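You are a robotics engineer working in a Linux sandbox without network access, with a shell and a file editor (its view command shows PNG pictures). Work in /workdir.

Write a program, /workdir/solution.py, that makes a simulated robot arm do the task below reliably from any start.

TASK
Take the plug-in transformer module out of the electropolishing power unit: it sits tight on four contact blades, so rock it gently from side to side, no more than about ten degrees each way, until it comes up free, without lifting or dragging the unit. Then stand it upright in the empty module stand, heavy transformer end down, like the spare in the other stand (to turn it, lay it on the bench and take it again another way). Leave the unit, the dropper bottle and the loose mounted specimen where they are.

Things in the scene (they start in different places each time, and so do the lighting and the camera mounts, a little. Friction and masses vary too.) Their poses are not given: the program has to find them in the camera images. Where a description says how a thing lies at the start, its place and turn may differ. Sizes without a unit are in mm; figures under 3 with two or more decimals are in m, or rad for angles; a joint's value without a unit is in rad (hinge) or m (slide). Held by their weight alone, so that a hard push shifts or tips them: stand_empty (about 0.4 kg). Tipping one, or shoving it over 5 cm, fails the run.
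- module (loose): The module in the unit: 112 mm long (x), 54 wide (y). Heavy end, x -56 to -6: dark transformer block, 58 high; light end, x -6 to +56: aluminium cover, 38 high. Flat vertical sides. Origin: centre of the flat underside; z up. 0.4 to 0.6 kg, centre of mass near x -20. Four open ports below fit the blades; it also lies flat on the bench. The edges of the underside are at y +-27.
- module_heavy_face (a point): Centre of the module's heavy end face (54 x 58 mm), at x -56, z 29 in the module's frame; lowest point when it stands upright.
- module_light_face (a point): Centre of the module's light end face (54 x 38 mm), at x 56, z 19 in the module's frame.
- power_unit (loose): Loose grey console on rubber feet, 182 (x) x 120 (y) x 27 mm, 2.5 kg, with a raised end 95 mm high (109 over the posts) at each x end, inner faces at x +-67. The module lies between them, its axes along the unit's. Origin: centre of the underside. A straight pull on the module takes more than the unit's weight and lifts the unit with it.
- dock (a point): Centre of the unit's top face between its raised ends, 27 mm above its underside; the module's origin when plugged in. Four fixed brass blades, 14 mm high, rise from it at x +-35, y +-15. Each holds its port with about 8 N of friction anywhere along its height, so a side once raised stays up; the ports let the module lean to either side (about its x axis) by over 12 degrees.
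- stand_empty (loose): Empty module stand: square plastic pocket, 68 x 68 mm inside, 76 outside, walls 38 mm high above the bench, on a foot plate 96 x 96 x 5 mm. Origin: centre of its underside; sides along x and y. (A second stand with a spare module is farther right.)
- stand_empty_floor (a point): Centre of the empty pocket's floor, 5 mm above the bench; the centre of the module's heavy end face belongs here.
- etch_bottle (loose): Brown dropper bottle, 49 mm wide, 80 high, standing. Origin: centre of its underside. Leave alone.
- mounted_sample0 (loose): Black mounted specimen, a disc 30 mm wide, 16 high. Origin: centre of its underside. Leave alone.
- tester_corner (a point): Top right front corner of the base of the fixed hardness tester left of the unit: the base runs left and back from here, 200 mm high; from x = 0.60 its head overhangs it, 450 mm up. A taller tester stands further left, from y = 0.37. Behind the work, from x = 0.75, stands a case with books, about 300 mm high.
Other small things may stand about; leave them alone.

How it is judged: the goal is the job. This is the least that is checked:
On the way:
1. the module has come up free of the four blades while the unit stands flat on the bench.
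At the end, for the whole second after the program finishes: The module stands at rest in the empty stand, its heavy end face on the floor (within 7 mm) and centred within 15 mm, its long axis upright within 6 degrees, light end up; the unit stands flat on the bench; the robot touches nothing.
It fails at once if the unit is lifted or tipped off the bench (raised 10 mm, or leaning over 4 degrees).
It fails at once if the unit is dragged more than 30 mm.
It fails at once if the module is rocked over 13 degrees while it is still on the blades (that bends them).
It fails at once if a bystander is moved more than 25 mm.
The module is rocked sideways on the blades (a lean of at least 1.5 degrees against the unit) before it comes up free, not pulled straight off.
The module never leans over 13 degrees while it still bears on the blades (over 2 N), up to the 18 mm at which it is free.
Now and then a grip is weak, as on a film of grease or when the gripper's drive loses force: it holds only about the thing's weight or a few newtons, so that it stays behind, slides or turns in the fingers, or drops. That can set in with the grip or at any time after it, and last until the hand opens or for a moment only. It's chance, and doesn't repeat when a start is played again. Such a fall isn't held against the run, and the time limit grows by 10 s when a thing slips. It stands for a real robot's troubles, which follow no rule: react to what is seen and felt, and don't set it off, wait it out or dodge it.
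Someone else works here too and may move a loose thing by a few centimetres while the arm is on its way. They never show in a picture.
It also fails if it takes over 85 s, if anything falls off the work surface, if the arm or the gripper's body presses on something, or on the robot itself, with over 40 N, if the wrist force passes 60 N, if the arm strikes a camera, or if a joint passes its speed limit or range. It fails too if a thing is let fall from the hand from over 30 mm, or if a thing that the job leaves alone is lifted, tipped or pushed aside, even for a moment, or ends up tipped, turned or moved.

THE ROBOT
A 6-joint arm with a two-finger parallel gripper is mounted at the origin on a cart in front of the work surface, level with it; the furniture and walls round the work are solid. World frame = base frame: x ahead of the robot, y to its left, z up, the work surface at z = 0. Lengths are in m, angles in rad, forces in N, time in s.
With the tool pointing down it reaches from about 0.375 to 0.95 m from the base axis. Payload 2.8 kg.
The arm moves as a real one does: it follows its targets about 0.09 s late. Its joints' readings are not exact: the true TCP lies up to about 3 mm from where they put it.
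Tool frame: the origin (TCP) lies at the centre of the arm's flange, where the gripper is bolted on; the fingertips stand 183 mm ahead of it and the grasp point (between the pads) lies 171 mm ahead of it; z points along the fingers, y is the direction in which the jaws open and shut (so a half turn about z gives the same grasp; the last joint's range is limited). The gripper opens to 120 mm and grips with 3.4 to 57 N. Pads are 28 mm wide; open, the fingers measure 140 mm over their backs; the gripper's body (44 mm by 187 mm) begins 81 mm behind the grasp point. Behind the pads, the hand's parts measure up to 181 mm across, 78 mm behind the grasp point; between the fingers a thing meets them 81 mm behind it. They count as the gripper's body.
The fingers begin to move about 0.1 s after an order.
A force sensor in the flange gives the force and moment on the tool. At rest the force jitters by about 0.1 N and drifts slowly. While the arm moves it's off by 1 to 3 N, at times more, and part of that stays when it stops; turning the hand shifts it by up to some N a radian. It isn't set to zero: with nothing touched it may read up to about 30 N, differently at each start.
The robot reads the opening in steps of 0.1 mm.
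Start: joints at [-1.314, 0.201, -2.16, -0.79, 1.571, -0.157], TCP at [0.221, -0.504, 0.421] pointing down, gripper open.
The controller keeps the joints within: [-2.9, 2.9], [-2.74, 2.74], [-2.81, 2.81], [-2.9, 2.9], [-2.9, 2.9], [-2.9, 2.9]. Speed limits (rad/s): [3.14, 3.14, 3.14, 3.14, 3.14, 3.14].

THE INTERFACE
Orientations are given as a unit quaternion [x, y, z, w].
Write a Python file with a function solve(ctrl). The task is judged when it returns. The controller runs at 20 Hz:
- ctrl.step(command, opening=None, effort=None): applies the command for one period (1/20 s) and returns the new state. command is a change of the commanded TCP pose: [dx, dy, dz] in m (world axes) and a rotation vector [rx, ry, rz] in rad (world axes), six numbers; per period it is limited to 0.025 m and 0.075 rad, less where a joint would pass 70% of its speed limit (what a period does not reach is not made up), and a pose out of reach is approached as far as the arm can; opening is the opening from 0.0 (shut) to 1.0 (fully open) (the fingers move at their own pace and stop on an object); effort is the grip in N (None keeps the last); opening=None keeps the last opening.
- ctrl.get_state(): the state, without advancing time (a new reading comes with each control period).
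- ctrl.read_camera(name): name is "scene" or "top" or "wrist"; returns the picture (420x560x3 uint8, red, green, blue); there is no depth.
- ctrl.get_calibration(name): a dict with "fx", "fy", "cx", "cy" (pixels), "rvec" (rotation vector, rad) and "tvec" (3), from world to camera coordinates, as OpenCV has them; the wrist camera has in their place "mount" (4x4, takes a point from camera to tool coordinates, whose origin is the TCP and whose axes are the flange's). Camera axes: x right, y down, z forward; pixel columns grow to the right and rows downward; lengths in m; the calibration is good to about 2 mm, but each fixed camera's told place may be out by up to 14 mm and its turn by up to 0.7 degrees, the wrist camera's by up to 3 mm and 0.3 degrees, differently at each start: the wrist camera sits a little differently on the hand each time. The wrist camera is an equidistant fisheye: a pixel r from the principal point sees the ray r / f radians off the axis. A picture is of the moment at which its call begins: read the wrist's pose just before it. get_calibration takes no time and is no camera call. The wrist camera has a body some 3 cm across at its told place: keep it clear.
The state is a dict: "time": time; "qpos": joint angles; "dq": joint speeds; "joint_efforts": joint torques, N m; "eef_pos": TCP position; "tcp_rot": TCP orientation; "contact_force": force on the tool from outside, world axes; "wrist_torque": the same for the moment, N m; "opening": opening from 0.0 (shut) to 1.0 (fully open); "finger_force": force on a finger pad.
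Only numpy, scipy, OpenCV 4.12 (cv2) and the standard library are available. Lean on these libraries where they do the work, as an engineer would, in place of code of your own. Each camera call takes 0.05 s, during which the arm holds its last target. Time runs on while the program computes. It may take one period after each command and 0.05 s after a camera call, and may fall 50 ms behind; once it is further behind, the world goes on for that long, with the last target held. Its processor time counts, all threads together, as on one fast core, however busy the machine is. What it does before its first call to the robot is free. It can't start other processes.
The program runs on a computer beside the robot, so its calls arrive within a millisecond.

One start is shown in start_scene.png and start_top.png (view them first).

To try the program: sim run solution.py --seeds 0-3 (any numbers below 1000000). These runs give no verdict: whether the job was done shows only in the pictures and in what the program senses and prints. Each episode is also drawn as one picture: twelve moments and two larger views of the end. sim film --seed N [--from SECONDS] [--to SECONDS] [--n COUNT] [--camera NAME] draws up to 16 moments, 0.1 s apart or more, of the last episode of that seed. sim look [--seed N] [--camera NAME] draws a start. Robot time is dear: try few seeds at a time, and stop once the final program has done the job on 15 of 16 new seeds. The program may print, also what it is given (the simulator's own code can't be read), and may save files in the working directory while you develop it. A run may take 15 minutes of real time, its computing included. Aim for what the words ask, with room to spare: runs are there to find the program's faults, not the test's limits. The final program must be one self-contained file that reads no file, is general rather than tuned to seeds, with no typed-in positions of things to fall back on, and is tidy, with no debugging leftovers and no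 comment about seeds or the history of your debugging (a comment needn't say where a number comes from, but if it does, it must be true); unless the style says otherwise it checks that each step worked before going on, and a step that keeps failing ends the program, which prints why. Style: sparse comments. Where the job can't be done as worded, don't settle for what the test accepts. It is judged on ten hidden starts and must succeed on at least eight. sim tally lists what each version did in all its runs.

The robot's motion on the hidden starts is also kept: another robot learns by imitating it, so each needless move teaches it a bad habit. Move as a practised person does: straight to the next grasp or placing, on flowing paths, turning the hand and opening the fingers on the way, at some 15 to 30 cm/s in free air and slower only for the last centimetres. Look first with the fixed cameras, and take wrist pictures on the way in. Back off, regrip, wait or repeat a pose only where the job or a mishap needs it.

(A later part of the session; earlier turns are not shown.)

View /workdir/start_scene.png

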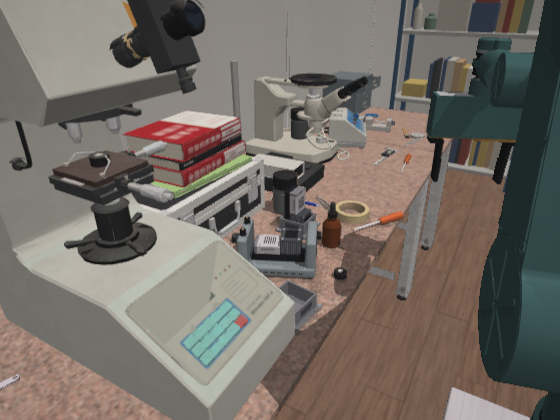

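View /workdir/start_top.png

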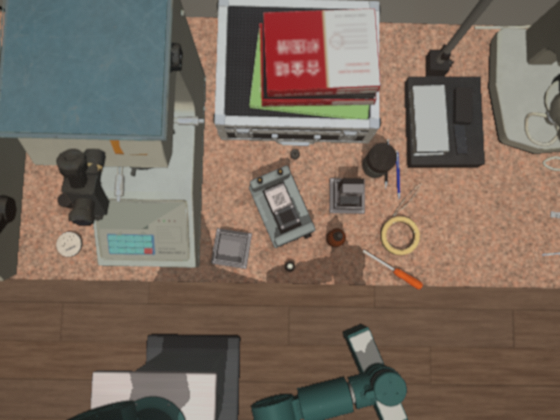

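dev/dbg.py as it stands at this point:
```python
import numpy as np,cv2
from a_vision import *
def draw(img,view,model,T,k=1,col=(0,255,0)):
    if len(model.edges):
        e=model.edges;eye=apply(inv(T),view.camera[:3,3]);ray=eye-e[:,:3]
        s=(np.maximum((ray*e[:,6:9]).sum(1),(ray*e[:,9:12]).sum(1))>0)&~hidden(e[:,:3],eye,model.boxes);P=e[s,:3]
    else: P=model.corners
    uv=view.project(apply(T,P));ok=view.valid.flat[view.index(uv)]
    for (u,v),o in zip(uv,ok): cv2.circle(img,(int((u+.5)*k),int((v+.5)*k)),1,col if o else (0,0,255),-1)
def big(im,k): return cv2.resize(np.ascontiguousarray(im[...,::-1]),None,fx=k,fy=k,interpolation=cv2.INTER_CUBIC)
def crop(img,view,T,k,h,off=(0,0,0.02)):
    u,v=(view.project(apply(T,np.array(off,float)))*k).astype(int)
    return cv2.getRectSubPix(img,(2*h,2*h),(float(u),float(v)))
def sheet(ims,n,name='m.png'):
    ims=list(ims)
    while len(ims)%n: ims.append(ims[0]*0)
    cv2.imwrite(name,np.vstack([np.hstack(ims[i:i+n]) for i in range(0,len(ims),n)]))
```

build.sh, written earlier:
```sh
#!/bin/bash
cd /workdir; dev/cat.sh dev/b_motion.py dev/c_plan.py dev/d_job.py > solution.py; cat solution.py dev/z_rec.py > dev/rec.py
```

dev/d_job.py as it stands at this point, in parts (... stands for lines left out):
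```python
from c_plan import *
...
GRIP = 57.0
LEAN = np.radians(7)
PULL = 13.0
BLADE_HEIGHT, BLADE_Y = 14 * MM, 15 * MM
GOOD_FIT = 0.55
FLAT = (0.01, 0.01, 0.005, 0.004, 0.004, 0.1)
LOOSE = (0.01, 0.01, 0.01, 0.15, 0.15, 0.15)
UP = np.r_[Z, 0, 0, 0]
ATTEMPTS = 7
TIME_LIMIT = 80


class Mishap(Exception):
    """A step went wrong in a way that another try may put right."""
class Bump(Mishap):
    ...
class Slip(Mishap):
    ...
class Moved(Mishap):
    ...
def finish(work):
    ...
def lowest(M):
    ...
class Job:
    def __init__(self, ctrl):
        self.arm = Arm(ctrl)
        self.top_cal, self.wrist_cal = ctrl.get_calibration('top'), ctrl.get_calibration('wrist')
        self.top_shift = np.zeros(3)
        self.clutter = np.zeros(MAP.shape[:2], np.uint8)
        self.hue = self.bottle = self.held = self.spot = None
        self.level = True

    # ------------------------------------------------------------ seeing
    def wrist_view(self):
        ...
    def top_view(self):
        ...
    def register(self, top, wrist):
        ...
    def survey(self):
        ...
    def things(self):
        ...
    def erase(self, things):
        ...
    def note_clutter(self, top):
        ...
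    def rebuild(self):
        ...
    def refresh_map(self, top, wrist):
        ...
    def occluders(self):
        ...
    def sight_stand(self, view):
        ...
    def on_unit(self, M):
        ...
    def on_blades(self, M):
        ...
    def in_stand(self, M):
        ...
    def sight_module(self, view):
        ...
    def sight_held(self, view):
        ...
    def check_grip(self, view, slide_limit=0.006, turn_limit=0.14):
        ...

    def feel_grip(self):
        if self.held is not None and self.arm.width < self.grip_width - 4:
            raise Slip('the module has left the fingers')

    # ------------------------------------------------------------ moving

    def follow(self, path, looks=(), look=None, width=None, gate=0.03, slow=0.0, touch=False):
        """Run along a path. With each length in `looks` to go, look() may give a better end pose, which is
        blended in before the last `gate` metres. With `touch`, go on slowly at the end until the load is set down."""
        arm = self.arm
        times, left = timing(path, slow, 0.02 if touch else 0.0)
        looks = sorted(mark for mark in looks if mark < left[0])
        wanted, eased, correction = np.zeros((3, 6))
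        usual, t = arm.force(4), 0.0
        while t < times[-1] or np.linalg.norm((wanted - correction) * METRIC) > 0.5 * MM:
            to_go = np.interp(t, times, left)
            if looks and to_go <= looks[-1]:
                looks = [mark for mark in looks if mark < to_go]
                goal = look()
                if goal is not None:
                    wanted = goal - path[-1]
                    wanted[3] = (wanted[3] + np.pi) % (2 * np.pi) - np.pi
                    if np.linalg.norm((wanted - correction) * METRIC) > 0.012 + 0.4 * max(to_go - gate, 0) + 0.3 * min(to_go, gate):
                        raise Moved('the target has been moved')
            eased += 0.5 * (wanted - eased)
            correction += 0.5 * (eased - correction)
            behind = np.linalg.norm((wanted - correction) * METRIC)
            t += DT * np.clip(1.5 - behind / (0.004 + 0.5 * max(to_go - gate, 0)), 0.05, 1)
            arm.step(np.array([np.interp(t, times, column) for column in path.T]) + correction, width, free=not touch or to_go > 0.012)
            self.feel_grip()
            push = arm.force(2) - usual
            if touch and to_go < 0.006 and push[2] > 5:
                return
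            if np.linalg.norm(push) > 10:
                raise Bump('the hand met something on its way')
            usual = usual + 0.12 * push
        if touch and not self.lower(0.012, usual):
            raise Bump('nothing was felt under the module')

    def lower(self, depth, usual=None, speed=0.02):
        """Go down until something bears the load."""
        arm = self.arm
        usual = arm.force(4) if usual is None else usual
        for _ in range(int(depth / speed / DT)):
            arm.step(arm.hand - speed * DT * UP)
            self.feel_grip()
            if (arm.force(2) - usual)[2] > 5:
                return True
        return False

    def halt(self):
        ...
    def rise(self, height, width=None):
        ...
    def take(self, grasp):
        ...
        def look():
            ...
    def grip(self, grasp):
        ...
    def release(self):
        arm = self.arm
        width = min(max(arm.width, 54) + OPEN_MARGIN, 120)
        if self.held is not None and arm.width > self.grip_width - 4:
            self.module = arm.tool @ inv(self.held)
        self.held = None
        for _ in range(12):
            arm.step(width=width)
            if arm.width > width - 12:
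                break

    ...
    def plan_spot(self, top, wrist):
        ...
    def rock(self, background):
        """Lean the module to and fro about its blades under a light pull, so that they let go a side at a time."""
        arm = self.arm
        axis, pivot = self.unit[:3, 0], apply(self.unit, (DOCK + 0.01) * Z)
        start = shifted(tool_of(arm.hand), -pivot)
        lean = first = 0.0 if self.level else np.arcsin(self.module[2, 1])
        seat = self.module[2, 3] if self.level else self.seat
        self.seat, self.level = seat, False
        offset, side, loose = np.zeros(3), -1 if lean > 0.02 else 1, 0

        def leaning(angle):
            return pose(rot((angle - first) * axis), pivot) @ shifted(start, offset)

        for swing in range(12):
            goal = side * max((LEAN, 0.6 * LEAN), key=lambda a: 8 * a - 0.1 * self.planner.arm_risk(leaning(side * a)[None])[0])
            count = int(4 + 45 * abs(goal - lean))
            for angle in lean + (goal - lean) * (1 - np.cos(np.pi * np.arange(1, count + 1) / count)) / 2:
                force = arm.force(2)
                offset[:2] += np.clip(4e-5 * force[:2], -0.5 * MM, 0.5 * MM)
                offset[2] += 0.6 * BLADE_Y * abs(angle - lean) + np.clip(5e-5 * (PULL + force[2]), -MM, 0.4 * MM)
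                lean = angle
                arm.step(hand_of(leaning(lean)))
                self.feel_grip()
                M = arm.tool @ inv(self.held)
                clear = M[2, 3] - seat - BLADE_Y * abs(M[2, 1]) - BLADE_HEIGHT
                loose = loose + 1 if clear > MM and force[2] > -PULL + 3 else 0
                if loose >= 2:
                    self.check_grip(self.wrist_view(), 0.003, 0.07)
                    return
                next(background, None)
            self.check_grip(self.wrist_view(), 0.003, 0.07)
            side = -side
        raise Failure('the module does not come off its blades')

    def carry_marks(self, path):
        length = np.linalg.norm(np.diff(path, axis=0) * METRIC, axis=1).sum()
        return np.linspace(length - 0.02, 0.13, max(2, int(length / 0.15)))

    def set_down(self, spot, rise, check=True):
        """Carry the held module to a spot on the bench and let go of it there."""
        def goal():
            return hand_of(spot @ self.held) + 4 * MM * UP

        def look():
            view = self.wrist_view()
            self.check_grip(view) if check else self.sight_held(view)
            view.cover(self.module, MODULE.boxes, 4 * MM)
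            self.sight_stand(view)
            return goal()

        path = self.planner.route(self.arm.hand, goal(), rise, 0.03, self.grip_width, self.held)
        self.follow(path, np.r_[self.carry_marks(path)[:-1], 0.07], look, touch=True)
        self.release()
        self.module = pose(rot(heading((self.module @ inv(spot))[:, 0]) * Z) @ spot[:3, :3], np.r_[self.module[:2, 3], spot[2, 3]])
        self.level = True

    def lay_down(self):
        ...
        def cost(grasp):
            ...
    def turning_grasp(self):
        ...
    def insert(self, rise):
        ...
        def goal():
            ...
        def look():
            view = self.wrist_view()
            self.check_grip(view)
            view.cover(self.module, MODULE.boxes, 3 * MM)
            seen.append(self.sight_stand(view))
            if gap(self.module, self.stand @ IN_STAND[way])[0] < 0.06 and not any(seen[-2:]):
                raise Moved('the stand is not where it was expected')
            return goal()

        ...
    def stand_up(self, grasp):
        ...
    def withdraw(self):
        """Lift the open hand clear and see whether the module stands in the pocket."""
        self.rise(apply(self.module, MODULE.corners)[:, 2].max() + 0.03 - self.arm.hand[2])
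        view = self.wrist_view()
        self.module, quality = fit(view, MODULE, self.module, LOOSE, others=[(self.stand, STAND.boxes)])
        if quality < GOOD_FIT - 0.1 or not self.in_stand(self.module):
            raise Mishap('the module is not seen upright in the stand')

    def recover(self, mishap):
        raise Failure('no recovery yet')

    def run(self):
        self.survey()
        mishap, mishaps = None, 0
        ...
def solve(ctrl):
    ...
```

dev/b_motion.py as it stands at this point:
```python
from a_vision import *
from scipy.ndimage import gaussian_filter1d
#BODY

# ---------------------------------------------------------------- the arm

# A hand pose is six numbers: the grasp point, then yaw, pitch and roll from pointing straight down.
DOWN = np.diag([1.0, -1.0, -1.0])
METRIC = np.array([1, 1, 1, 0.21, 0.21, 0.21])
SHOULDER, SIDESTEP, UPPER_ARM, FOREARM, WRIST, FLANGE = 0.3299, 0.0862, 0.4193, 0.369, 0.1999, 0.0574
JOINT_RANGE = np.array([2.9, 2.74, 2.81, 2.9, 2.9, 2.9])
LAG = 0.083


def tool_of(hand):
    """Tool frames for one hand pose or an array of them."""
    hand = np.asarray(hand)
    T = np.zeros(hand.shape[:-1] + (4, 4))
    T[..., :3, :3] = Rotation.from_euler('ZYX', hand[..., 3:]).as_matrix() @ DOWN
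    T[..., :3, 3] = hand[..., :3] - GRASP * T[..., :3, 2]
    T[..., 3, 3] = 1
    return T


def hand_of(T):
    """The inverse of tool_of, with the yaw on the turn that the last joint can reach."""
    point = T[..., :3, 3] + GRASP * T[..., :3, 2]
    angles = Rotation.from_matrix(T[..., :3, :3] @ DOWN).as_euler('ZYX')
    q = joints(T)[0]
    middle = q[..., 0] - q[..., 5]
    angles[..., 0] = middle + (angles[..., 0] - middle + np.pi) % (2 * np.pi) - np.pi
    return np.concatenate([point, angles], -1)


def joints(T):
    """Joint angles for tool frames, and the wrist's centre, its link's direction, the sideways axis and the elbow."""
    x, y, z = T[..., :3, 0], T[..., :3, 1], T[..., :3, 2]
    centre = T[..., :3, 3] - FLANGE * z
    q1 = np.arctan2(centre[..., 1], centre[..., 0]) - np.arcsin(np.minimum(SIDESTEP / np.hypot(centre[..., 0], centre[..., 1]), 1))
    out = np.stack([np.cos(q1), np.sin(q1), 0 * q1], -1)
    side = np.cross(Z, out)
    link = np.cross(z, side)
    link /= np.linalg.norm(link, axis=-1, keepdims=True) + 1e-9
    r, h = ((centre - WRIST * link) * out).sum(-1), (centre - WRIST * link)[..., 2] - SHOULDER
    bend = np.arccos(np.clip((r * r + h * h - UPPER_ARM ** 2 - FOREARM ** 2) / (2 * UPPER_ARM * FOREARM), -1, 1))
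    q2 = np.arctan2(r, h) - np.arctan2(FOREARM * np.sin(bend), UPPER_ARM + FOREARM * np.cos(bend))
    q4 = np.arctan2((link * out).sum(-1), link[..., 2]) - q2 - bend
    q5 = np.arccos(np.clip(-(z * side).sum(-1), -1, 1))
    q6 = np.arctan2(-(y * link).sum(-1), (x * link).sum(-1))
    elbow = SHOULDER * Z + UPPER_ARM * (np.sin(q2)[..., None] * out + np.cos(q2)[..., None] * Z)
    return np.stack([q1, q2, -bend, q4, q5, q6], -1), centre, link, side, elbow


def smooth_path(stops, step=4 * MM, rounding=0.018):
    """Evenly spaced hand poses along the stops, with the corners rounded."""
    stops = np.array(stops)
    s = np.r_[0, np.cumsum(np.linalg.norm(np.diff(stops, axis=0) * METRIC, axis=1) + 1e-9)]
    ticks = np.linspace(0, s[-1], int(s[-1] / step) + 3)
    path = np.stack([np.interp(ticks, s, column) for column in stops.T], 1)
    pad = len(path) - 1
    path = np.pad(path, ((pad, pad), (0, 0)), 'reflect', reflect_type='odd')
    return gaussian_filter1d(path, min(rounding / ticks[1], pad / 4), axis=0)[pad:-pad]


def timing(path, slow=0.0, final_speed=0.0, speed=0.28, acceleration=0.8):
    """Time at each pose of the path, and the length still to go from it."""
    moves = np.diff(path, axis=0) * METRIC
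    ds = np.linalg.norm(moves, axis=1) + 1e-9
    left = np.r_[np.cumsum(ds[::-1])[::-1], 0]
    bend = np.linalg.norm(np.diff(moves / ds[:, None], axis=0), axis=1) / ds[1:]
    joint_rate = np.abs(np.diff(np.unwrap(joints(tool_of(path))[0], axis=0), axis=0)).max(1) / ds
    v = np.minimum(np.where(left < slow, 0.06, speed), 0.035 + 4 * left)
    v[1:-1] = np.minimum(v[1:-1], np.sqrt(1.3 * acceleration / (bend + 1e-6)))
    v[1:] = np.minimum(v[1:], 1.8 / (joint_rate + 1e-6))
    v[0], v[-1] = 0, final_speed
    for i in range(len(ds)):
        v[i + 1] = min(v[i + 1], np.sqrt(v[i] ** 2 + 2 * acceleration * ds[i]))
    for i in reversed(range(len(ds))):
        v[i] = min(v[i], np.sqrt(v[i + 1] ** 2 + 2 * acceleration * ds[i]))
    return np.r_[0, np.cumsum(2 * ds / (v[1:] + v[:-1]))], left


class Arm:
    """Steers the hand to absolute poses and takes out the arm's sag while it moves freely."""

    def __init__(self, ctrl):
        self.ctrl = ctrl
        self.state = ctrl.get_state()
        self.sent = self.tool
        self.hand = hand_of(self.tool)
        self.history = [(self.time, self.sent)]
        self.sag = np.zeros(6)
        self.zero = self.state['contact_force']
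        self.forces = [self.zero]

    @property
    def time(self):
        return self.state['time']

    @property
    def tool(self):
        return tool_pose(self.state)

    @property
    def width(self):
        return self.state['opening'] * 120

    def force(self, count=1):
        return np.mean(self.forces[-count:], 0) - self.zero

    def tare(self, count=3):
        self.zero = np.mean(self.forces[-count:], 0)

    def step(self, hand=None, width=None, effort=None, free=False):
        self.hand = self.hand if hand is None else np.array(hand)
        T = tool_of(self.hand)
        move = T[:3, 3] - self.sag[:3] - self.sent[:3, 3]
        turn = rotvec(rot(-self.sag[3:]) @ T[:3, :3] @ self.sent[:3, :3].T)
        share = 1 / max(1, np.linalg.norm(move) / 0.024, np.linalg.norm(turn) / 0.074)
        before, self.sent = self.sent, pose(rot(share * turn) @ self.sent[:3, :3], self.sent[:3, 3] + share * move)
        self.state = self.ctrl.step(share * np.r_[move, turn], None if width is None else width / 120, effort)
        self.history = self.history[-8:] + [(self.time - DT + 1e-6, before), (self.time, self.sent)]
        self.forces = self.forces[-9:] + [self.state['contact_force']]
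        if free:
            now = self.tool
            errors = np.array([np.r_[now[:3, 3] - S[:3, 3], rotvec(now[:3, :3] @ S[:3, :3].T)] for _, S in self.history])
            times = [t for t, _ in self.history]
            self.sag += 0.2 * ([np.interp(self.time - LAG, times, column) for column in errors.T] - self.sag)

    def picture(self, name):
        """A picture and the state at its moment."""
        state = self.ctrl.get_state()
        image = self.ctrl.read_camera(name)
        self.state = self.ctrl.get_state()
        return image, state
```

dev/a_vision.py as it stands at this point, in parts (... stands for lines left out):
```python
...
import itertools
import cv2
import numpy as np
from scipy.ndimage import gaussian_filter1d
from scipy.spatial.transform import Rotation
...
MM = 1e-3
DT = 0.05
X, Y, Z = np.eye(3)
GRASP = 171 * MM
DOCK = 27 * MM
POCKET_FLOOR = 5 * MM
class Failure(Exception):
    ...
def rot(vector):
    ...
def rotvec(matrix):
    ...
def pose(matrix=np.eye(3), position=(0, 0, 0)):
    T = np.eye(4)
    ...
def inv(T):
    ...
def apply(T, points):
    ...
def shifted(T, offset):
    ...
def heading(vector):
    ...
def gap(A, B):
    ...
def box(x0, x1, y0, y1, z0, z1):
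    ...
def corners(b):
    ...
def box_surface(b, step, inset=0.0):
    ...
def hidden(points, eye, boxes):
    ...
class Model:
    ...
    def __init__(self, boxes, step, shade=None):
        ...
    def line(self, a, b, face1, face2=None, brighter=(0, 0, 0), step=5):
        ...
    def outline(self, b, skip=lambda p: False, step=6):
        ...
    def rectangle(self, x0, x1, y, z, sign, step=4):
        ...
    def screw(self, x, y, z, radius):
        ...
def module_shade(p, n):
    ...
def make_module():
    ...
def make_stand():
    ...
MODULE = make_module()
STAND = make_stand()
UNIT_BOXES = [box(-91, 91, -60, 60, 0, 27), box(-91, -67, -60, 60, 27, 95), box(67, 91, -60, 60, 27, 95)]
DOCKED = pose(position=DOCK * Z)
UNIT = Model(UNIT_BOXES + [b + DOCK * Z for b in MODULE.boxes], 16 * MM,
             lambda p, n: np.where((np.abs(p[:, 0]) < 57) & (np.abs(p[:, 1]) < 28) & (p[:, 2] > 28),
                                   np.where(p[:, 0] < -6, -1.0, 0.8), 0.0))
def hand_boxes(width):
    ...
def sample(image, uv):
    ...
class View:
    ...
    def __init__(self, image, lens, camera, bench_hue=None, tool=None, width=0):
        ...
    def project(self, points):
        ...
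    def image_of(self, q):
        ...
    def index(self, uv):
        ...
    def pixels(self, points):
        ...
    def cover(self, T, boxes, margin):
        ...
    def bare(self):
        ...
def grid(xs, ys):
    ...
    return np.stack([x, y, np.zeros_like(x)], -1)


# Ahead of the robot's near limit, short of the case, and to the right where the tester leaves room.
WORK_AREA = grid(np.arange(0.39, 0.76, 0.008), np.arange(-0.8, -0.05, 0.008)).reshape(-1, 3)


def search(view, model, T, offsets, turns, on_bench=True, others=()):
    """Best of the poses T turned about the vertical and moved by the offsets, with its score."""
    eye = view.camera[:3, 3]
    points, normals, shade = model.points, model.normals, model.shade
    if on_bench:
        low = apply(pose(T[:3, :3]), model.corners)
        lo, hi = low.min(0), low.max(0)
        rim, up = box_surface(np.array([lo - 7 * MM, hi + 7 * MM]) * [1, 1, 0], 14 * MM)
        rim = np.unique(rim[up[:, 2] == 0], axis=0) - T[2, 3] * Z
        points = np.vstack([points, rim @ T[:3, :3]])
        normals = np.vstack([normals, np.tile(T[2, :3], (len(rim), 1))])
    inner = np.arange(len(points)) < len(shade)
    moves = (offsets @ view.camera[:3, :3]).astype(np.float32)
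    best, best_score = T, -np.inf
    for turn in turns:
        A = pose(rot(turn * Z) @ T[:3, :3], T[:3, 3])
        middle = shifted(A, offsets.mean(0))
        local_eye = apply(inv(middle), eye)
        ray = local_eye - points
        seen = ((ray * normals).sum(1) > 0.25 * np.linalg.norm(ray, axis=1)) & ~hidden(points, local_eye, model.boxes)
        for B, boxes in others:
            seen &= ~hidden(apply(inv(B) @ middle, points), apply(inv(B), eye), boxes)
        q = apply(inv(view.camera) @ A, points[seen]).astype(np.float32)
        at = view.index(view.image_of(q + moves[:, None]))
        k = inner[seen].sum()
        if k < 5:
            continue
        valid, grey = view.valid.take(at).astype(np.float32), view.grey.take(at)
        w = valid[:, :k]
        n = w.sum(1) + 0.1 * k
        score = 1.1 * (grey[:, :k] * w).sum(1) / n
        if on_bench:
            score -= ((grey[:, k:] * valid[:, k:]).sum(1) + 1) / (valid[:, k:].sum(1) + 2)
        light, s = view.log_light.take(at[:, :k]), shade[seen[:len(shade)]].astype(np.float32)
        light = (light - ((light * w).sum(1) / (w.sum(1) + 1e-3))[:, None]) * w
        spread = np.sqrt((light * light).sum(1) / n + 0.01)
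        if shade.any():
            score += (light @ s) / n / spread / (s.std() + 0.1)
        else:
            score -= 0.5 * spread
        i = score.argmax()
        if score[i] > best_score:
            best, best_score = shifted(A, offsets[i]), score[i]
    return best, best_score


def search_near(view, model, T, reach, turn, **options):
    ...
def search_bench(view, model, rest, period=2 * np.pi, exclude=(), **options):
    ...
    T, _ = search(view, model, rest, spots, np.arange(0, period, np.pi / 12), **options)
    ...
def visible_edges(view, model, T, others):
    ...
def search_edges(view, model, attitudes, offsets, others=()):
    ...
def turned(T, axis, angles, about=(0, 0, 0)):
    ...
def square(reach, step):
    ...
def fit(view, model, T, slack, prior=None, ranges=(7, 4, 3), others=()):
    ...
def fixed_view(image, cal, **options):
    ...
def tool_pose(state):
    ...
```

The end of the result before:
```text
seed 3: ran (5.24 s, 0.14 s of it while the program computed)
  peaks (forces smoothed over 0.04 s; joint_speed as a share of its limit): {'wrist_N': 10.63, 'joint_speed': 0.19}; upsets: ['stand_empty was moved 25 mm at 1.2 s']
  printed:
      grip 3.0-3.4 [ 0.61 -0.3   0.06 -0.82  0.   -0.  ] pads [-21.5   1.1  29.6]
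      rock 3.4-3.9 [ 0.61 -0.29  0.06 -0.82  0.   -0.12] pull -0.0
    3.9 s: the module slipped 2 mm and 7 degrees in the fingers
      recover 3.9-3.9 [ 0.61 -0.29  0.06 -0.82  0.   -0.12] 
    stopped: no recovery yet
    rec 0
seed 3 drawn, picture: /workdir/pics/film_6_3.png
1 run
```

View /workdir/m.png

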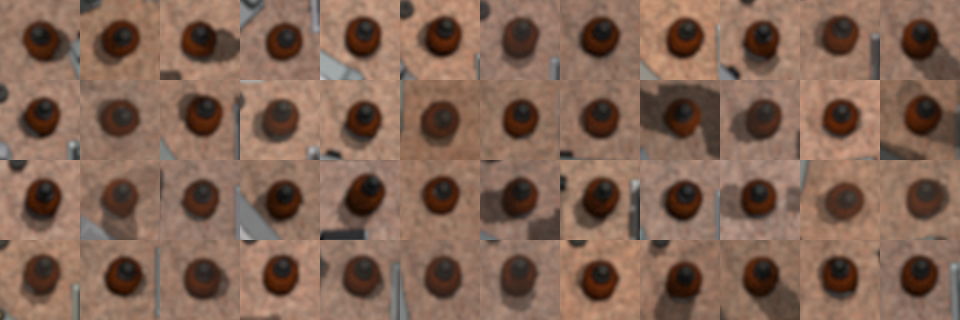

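```bash
cd /workdir; cat > dev/show.py <<'E'
import pickle,sys
from dbg import *
from b_motion import *
np.set_printoptions(precision=1,suppress=True,linewidth=200)
D=pickle.load(open(f'data/r_{sys.argv[1]}.pkl','rb'));t0,t1=float(sys.argv[2]),float(sys.argv[3]);out=[];c=D['cal']['wrist']
if len(sys.argv)>4:
  z=D['log'][0][0]['contact_force']
  for st,cmd,o in D['log']:
    if t0<=st['time']<=t1: h=hand_of(tool_pose(st));print('%.2f'%st['time'],h[:3]*1e3,np.degrees(h[3:]),'F',st['contact_force']-z,'w %.1f f %.1f'%(st['opening']*120,st['finger_force']),o)
for i,(n,st,im) in enumerate(D['pics']):
    if not t0<=st['time']<=t1: continue
    o=big(im,2)
    if n=='wrist':
        T=tool_pose(st);v=View(im,c,T@c['mount'],None,T,st['opening']*120);y=40
        for k in'MS':
            f=[x for x in D['fits'] if x[0]==i and x[1]==k]
            if f:
                b=max(f,key=lambda x:x[3]);draw(o,v,MODULE if k=='M' else STAND,b[2],2,(0,255,0) if k=='M' else(255,255,0));y+=30
                cv2.putText(o,'%s %.2f %s'%(k,b[3],b[2][:3,3]*1e3),(5,y),0,1,(0,255,255),2)
    cv2.putText(o,'%.2f'%st['time'],(5,35),0,1.2,(0,255,255),2);out.append(o)
n=2 if len(out)<=4 else 3 if len(out)<=12 else 4
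sheet([cv2.resize(o,(1800//n,1350//n),interpolation=cv2.INTER_AREA) for o in out],n)
E
python3 dev/show.py 0 2.3 5 log
```

View /workdir/m.png

```text
2.39 [ 609.  -293.5  123.1] [-46.9   0.7  -0. ] F [-1.4 -0.1 -1.5] w 80.0 f 0.0 0.6666666666666666
2.44 [ 610.1 -294.3  118.3] [-46.9   0.4  -0. ] F [-1.6 -0.2 -0.9] w 80.0 f 0.0 0.6666666666666666
2.49 [ 613.9 -296.9  113.7] [-46.9  -0.4   0.2] F [ 0.9 -1.5  3. ] w 80.0 f 0.0 0.6666666666666666
2.54 [ 612.4 -296.2  101.6] [-46.9  -0.1   0.1] F [-0.6 -0.9  0.3] w 80.0 f 0.0 0.6666666666666666
2.59 [ 610.7 -295.    89.6] [-46.9   0.2  -0. ] F [-0.3  0.6 -4.1] w 80.0 f 0.0 0.6666666666666666
2.64 [ 611.1 -295.4   82.2] [-46.9   0.1   0. ] F [ 1.3  0.5 -1.7] w 80.0 f 0.0 0.6666666666666666
2.69 [ 611.1 -295.6   75.9] [-46.8   0.1  -0. ] F [ 0.5 -0.6 -1.7] w 80.0 f 0.0 0.6666666666666666
2.74 [ 610.7 -295.2   70.3] [-46.7   0.1  -0. ] F [ 0.4  0.5 -1.3] w 80.0 f 0.0 0.6666666666666666
2.79 [ 610.7 -295.4   66.3] [-46.7  -0.   -0. ] F [ 0.6 -0.9 -0.5] w 80.0 f 0.0 0.6666666666666666
2.84 [ 610.7 -295.6   63.3] [-46.6  -0.1  -0. ] F [ 0.7 -0.4  0.4] w 80.0 f 0.0 0.6666666666666666
2.89 [ 610.6 -295.4   60.7] [-46.6  -0.1  -0. ] F [-0.  -0.5 -0.6] w 80.0 f 0.0 0.6666666666666666
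2.94 [ 610.4 -295.3   59. ] [-46.6  -0.1  -0. ] F [-0.1 -0.1 -1.3] w 80.0 f 0.0 0.6666666666666666
2.99 [ 610.4 -295.6   58. ] [-46.6  -0.1  -0. ] F [ 0.5  0.2 -0.5] w 80.0 f 0.0 0.6666666666666666
3.04 [ 610.  -296.3   57.2] [-46.7  -0.1  -0. ] F [ 0.3 -0.3 -0.6] w 80.0 f 0.0 0.0
3.09 [ 609.4 -296.8   56.4] [-46.7  -0.1  -0. ] F [-0.4  0.1 -1.2] w 80.0 f 0.0 None
3.14 [ 609.2 -297.3   56.4] [-46.8  -0.1  -0. ] F [ 0.1 -0.1 -0.9] w 73.8 f 0.0 None
3.19 [ 609.3 -297.7   56.7] [-46.8  -0.1  -0. ] F [ 0.3 -0.1 -0.6] w 62.3 f 0.0 None
3.24 [ 609.5 -297.5   56.7] [-46.8  -0.1   0.1] F [1.6 0.6 0.1] w 54.0 f 12.0 None
3.29 [ 609.5 -297.4   56.7] [-46.8  -0.1   0.1] F [ 1.4  0.1 -0.2] w 54.0 f 12.0 None
3.34 [ 609.5 -297.5   56.7] [-46.8  -0.1   0.1] F [ 1.   0.6 -0.2] w 53.7 f 57.0 None
3.49 [ 609.5 -297.4   56.7] [-46.8  -0.1   0.1] F [ 1.5  0.8 -0.4] w 54.0 f 9.5 None
3.54 [ 609.5 -297.5   56.7] [-46.8  -0.1   0. ] F [ 2.2  2.1 -0.5] w 54.0 f 9.3 None
3.59 [ 609.5 -297.5   56.8] [-46.8  -0.2  -0.1] F [ 4.5  4.3 -0.9] w 54.0 f 9.2 None
3.64 [ 609.  -297.7   56.6] [-46.9  -0.1  -0.5] F [6.1 4.9 0. ] w 54.0 f 9.2 None
3.69 [ 608.4 -297.8   56. ] [-47.   -0.   -1.5] F [ 5.6  4.9 -0.3] w 54.3 f 9.2 None
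3.74 [ 608.1 -297.7   55.7] [-47.    0.1  -2.8] F [5.  5.1 0.8] w 55.1 f 9.1 None
3.79 [ 607.9 -297.8   55.7] [-47.    0.1  -4.1] F [ 3.7  3.2 -0.4] w 55.9 f 9.2 None
3.84 [ 607.8 -297.8   55.8] [-47.    0.1  -5.3] F [ 1.4  2.  -0.3] w 56.7 f 9.2 None
3.89 [ 608.  -297.8   56.1] [-47.    0.1  -6.2] F [0.9 1.4 0.2] w 57.0 f 9.2 None
```

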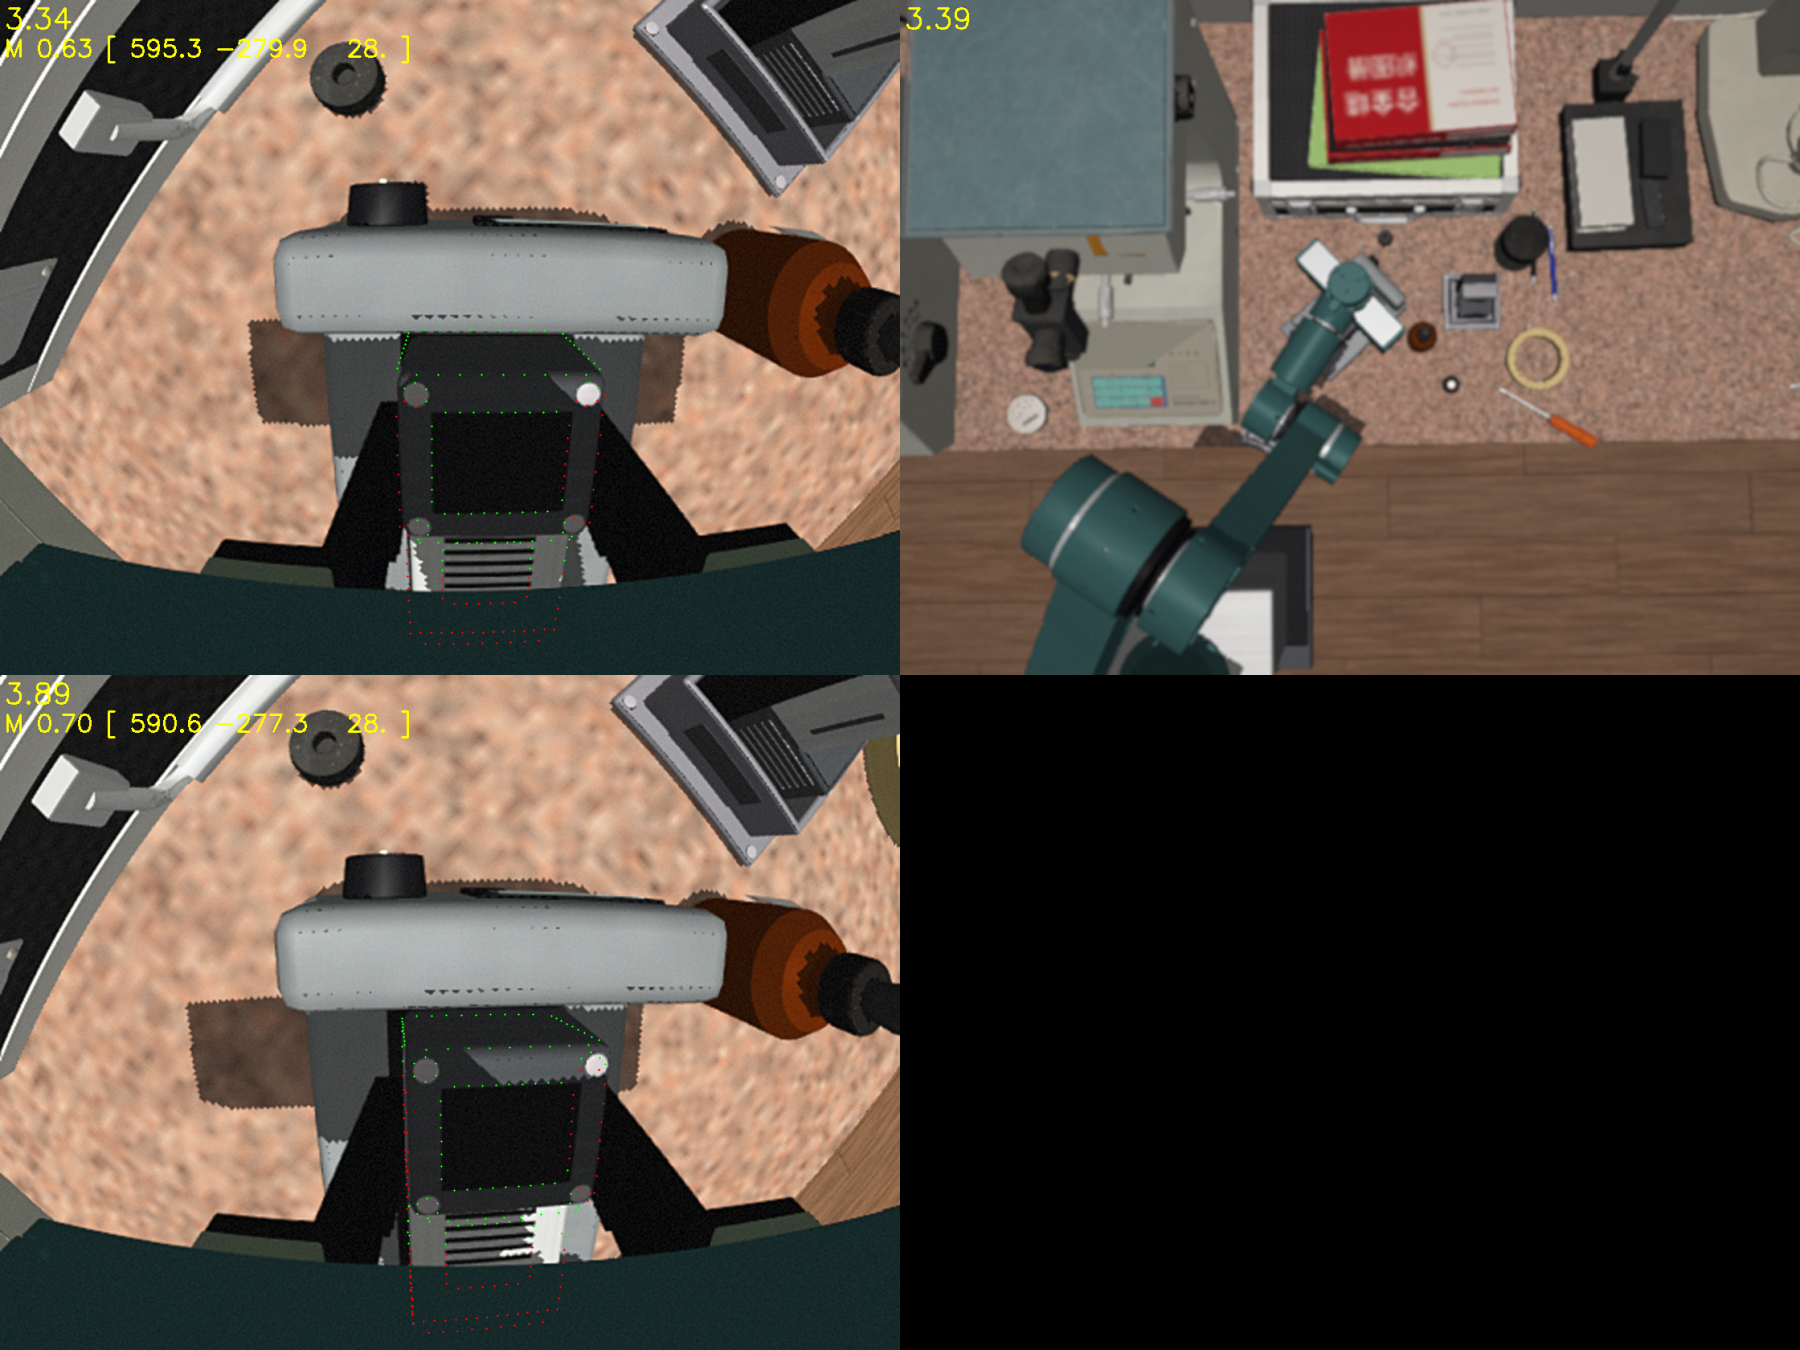

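```bash
cd /workdir; python3 - <<'E'
s=open('dev/d_job.py').read()
a=s.index("    def recover(");b=s.index("    def run(")
s=s[:a]+'''    # ------------------------------------------------------------ putting things right

    def recover(self, mishap):
        arm = self.arm
        retreat = arm.trail[0]
        self.halt()
        if isinstance(mishap, Bump):
            self.follow(smooth_path([arm.hand, retreat]), guarded=False)
        if self.held is not None and arm.width > self.grip_width - 4:
            self.put_down()
        self.release()
        self.locate()

    def put_down(self):
        """Get a doubtfully held module onto something solid."""
        arm = self.arm
        try:
            self.sight_held(self.wrist_view())
        except Slip:
            self.module = arm.tool @ inv(self.held)
        if self.on_blades(self.module) and self.module[2, 3] < self.seat + BLADE_HEIGHT - 2 * MM:
            return
        foot = apply(self.module, np.array([-56, 0, 29]) * MM)
        over_pocket = np.linalg.norm((foot - self.stand[:3, 3])[:2]) < 0.012 and foot[2] < 0.036
        back = (arm.hand - self.grip_hand)[:3]
        if not (over_pocket or lowest(self.module) < 0.012 or (np.linalg.norm(back[:2]) < 0.012 and back[2] < 0.05)):
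            rests = sorted(RESTS, key=lambda rest: -rest[2, :3] @ self.module[2, :3])[:3]
            plans = [finish(self.planner.lay_down(arm.hand, self.held, self.grip_width, rest, self.stand, 3)) for rest in rests]
            costs = [cost - 8 * rest[2, :3] @ self.module[2, :3] for (_, cost), rest in zip(plans, rests)]
            spot, cost = plans[np.argmin(costs)]
            if cost > 3 * TOO_RISKY:
                raise Failure('there is no room to put the slipping module down')
            self.follow(self.planner.route(arm.hand, hand_of(spot @ self.held) + 0.025 * UP, 0, 0.01, self.grip_width, self.held))
            self.sight_held(self.wrist_view())
        tips = apply(arm.tool, finger_spheres(arm.width)[:, :3])[:, 2].min() - 8 * MM
        self.lower(min(lowest(self.module) + 0.015, tips), speed=0.035)

    def search_module(self, view, around, attitudes):
        """The best fitting pose of a fallen module near a point, in any of the attitudes, and its quality."""
        view.cover(self.spare, SPARE_SOLID[-1:], 0)
        spots = square(0.16, 8 * MM) + around * [1, 1, 0]
        spots = spots[cv2.blur(view.grey * view.valid, (25, 25)).take(view.pixels(spots + 0.04 * Z)) > 0.75]
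        deck = (np.abs(apply(inv(self.unit), spots)[:, :2]) < [0.075, 0.06]).all(1)
        best = (self.module, 0.0)
        for matrix, (group, floor) in itertools.product(attitudes, ((spots[~deck], 0), (spots[deck], DOCK + 0.01))):
            if not len(group):
                continue
            start = pose(matrix, (resting(matrix)[2, 3] + floor) * Z - matrix @ CENTRE * [1, 1, 0])
            start, _ = search(view, MODULE, start, group, np.arange(0, 2 * np.pi, np.pi / 12), not floor, about=CENTRE)
            start, _ = search_edges(view, MODULE, turned(start, Z, np.arange(-3, 4) * 0.08, CENTRE), square(0.015, 3 * MM))
            found = fit(view, MODULE, start, FALLEN, ranges=(9, 7, 5, 3), others=self.occluders())
            best = max(best, found, key=lambda f: f[1])
            if best[1] > 0.7:
                break
        return best

    def stray_spot(self):
        """Move the arm aside and find where the top camera sees something new."""
        aside = self.arm.hand.copy()
        aside[:3] = aside[:3] * [1, 1, 0] * 0.4 / np.linalg.norm(aside[:2]) + 0.2 * Z
        self.follow(self.planner.route(self.arm.hand, aside, 0, 0, 120))
        known, top = self.clutter, self.top_view()
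        self.clutter = ((top.grey * top.valid).take(top.pixels(MAP)) > 0.6).astype(np.uint8) * (MAP[..., 0] > self.edge)
        self.erase(self.things())
        new = cv2.blur((self.clutter > cv2.dilate(known, np.ones((5, 5)))).astype(np.float32), (11, 11))
        self.clutter = known
        return MAP.reshape(-1, 3)[new.argmax()] if new.max() > 0.3 else self.unit[:3, 3]

    def locate(self):
        """Find the module again: where it was last seen, else from above, else by way of the top camera."""
        arm = self.arm
        self.level = False
        view = self.wrist_view()
        M, quality = fit(view, MODULE, self.module, LOOSE, others=self.occluders())
        supported = lowest(M) < 0.01 or self.on_blades(M) or self.in_stand(M)
        if quality < 0.6 or not supported:
            around = arm.hand[:3]
            for attempt in range(3):
                if attempt:
                    around = self.stray_spot()
                above = np.r_[around[:2] - 0.04 * rot(arm.hand[3] * Z)[:2, 0], 0.19, arm.hand[3], 0, 0]
                self.follow(self.planner.route(arm.hand, above, max(0.13 - arm.hand[2], 0), 0, 120), width=120)
                view = self.wrist_view()
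                M, quality = self.search_module(view, around, [rest[:3, :3] for rest in RESTS])
                if quality < 0.62:
                    M, quality = max((M, quality), self.search_module(view, around, LEANING), key=lambda f: f[1])
                if quality > GOOD_FIT:
                    break
            else:
                raise Failure('the module cannot be found')
        self.module = M
        if nearest_rest(M)[2, :3] @ M[2, :3] > np.cos(0.06) and abs(lowest(M)) < 0.008 and not self.in_stand(M):
            self.settle()
        view.cover(M, MODULE.boxes, 3 * MM)
        self.sight_stand(view)

    def settle(self):
        """Snap the module's pose to lying flat on the bench."""
        rest = nearest_rest(self.module)
        turn = rotvec(self.module[:3, :3] @ rest[:3, :3].T)[2]
        matrix = rot(turn * Z) @ rest[:3, :3]
        self.module = pose(matrix, (apply(self.module, CENTRE) - matrix @ CENTRE) * [1, 1, 0] + rest[:3, 3])
        self.level = True

'''+s[b:]
s=s.replace('''        self.module = pose(rot(heading((self.module @ inv(spot))[:, 0]) * Z) @ spot[:3, :3], np.r_[self.module[:2, 3], spot[2, 3]])
        self.level = True
''','''        self.settle()
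''')
s=s.replace("turn = rotvec(self.module[:3, :3] @ rest[:3, :3].T)[2]","turn = heading((self.module[:3, :3] @ rest[:3, :3].T)[:, 0])")
s=s.replace("def set_down(self, spot, rise, check=True):","def set_down(self, spot, rise):").replace("self.check_grip(view) if check else self.sight_held(view)","self.check_grip(view)")
s=s.replace("slow=0.0, touch=False):","slow=0.0, touch=False, guarded=True):").replace("if np.linalg.norm(push) > 10:","if guarded and np.linalg.norm(push) > 10:")
s=s.replace("UP = np.r_[Z, 0, 0, 0]","""FALLEN = (0.02, 0.02, 0.04, 0.5, 0.5, 0.5)
CENTRE = np.array([-10, 0, 25]) * MM
LEANING = [rot(tilt * axis) @ rest[:3, :3] for tilt in (0.45, -0.45) for axis in (X, Y) for rest in RESTS]
UP = np.r_[Z, 0, 0, 0]""")
s=s.replace("""        seat = self.module[2, 3] if self.level else self.seat
        self.seat, self.level = seat, False
""","""        if self.level:
            self.seat, self.level = self.module[2, 3], False
""").replace("M[2, 3] - seat -","M[2, 3] - self.seat -").replace("        self.level = True\n\n    # ------------------------------------------------------------ seeing","        self.level, self.seat = True, DOCK\n\n    # ------------------------------------------------------------ seeing")
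s=s.replace("""                self.feel_grip()
                M = arm.tool""","""                self.feel_grip()
                if arm.state['finger_force'] < GRIP / 2:
                    raise Slip('the grip has gone weak')
                M = arm.tool""")
s=s.replace("""        width = min(max(arm.width, 54) + OPEN_MARGIN, 120)
""","""        width = 54 + OPEN_MARGIN
""")
open('dev/d_job.py','w').write(s)
s=open('dev/b_motion.py').read()
s=s.replace("        self.sag = np.zeros(6)\n","        self.trail = [self.hand]\n        self.sag = np.zeros(6)\n").replace("        T = tool_of(self.hand)\n","        self.trail = self.trail[-7:] + [self.hand]\n        T = tool_of(self.hand)\n")
open('dev/b_motion.py','w').write(s)
s=open('dev/a_vision.py').read()
s=s.replace("def search(view, model, T, offsets, turns, on_bench=True, others=()):","def search(view, model, T, offsets, turns, on_bench=True, others=(), about=(0, 0, 0)):")
s=s.replace("""    for turn in turns:
        A = pose(rot(turn * Z) @ T[:3, :3], T[:3, 3])
""","""    for A in turned(T, Z, turns, about):
""")
open('dev/a_vision.py','w').write(s)
E
dev/build.sh; sim run dev/rec.py --seeds 3-4
```

```text
seed 3: ran (20.37 s, 2.27 s of it while the program computed)
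  peaks (forces smoothed over 0.04 s; joint_speed as a share of its limit): {'wrist_N': 31.15, 'joint_speed': 0.35}; upsets: ['stand_empty was moved 25 mm at 1.2 s']
  printed:
      grip 3.0-3.4 [ 0.61 -0.3   0.06 -0.82  0.   -0.  ] pads [-21.5   0.7  31.9]
      rock 3.4-3.9 [ 0.61 -0.29  0.06 -0.82  0.   -0.12] pull -0.5
    3.9 s: the module slipped 6 mm and 2 degrees in the fingers
      release 4.2-4.4 [ 0.61 -0.3   0.06 -0.82 -0.   -0.11] F [-1. -1.  0.] low 27.4
      recover 3.9-5.6 [ 0.58 -0.27  0.19 -0.82  0.    0.  ] 
      grip 7.0-7.4 [ 0.59 -0.28  0.05 -0.83  0.05 -0.08] pads [-16.7   1.2  30.7]
    7.4 s: the module is no longer seen in the hand
      release 7.8-8.0 [ 0.59 -0.28  0.04 -0.83  0.05 -0.08] F [-10.  -8.   0.] low 14.1
      recover 7.4-8.1 [ 0.59 -0.28  0.04 -0.83  0.05 -0.08] 
    8.1 s: the hand met something on its way
      release 8.5-8.5 [ 0.59 -0.28  0.05 -0.83  0.05 -0.08] F [ 1.  1. -1.] low 14.1
      recover 8.1-14.3 [ 0.57 -0.25  0.19 -0.83  0.    0.  ] 
      grip 16.7-17.1 [ 0.61 -0.3   0.05 -0.85 -0.03 -0.14] pads [-18.3   0.1  30.5]
    17.1 s: the module is no longer seen in the hand
      release 17.5-17.7 [ 0.61 -0.3   0.04 -0.85 -0.03 -0.14] F [1. 1. 5.] low 10.3
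      recover 17.1-17.8 [ 0.61 -0.3   0.04 -0.85 -0.03 -0.14] 
    17.8 s: the hand met something on its way
      release 18.2-18.3 [ 0.61 -0.3   0.05 -0.85 -0.03 -0.14] F [ -4. -10.  21.] low 10.3
      recover 17.8-18.4 [ 0.61 -0.3   0.05 -0.85 -0.03 -0.14] 
    18.4 s: the hand met something on its way
      release 18.9-18.9 [ 0.62 -0.3   0.05 -0.85 -0.04 -0.14] F [-9.  0. 20.] low 10.3
      recover 18.4-19.1 [ 0.62 -0.3   0.05 -0.85 -0.04 -0.14] 
    19.1 s: the hand met something on its way
    stopped: too many tries have gone wrong
    rec 1
seed 4: stopped at 21.28 s: the force at the wrist passed 60 N (21.28 s, 1.75 s of it while the program computed)
  peaks (forces smoothed over 0.04 s; joint_speed as a share of its limit): {'wrist_N': 72.85, 'joint_speed': 0.65}
  printed:
      grip 3.6-4.0 [ 0.61 -0.27  0.05  0.98  0.   -0.  ] pads [-20.3   0.6  32. ]
      rock 4.1-7.0 [ 0.61 -0.27  0.07  0.98  0.    0.05] pull 16.6
      release 9.7-9.9 [ 0.44 -0.39  0.03  1.31 -0.01  0.  ] F [-2.  1. -1.] low -4.1
      grip 11.2-11.6 [ 0.43 -0.44  0.02  1.3  -0.82  0.  ] pads [26.6  0.5 22.9]
      release 16.1-16.2 [ 0.45 -0.22  0.09 -0.28  0.7   0.  ] F [-4. -2. -2.] low 4.5
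      withdraw 16.2-16.3 [ 0.45 -0.22  0.09 -0.28  0.7   0.  ] foot [ 0.4 -0.3  7.5] tilt 0.1 q 0.61
    16.3 s: the hand met something on its way
      release 16.7-16.8 [ 0.45 -0.22  0.09 -0.28  0.7   0.  ] F [-1. -3. -1.] low 4.5
      recover 16.3-18.1 [ 0.41 -0.21  0.19 -0.28  0.    0.  ] 
    21.2 s: the hand met something on its way
      recover 21.2-21.2 [ 0.58 -0.31  0.11 -0.61 -0.   -0.05] 
seed 3 drawn, picture: /workdir/pics/film_8_3.png
seed 4 drawn, picture: /workdir/pics/film_8_4.png
2 run
```

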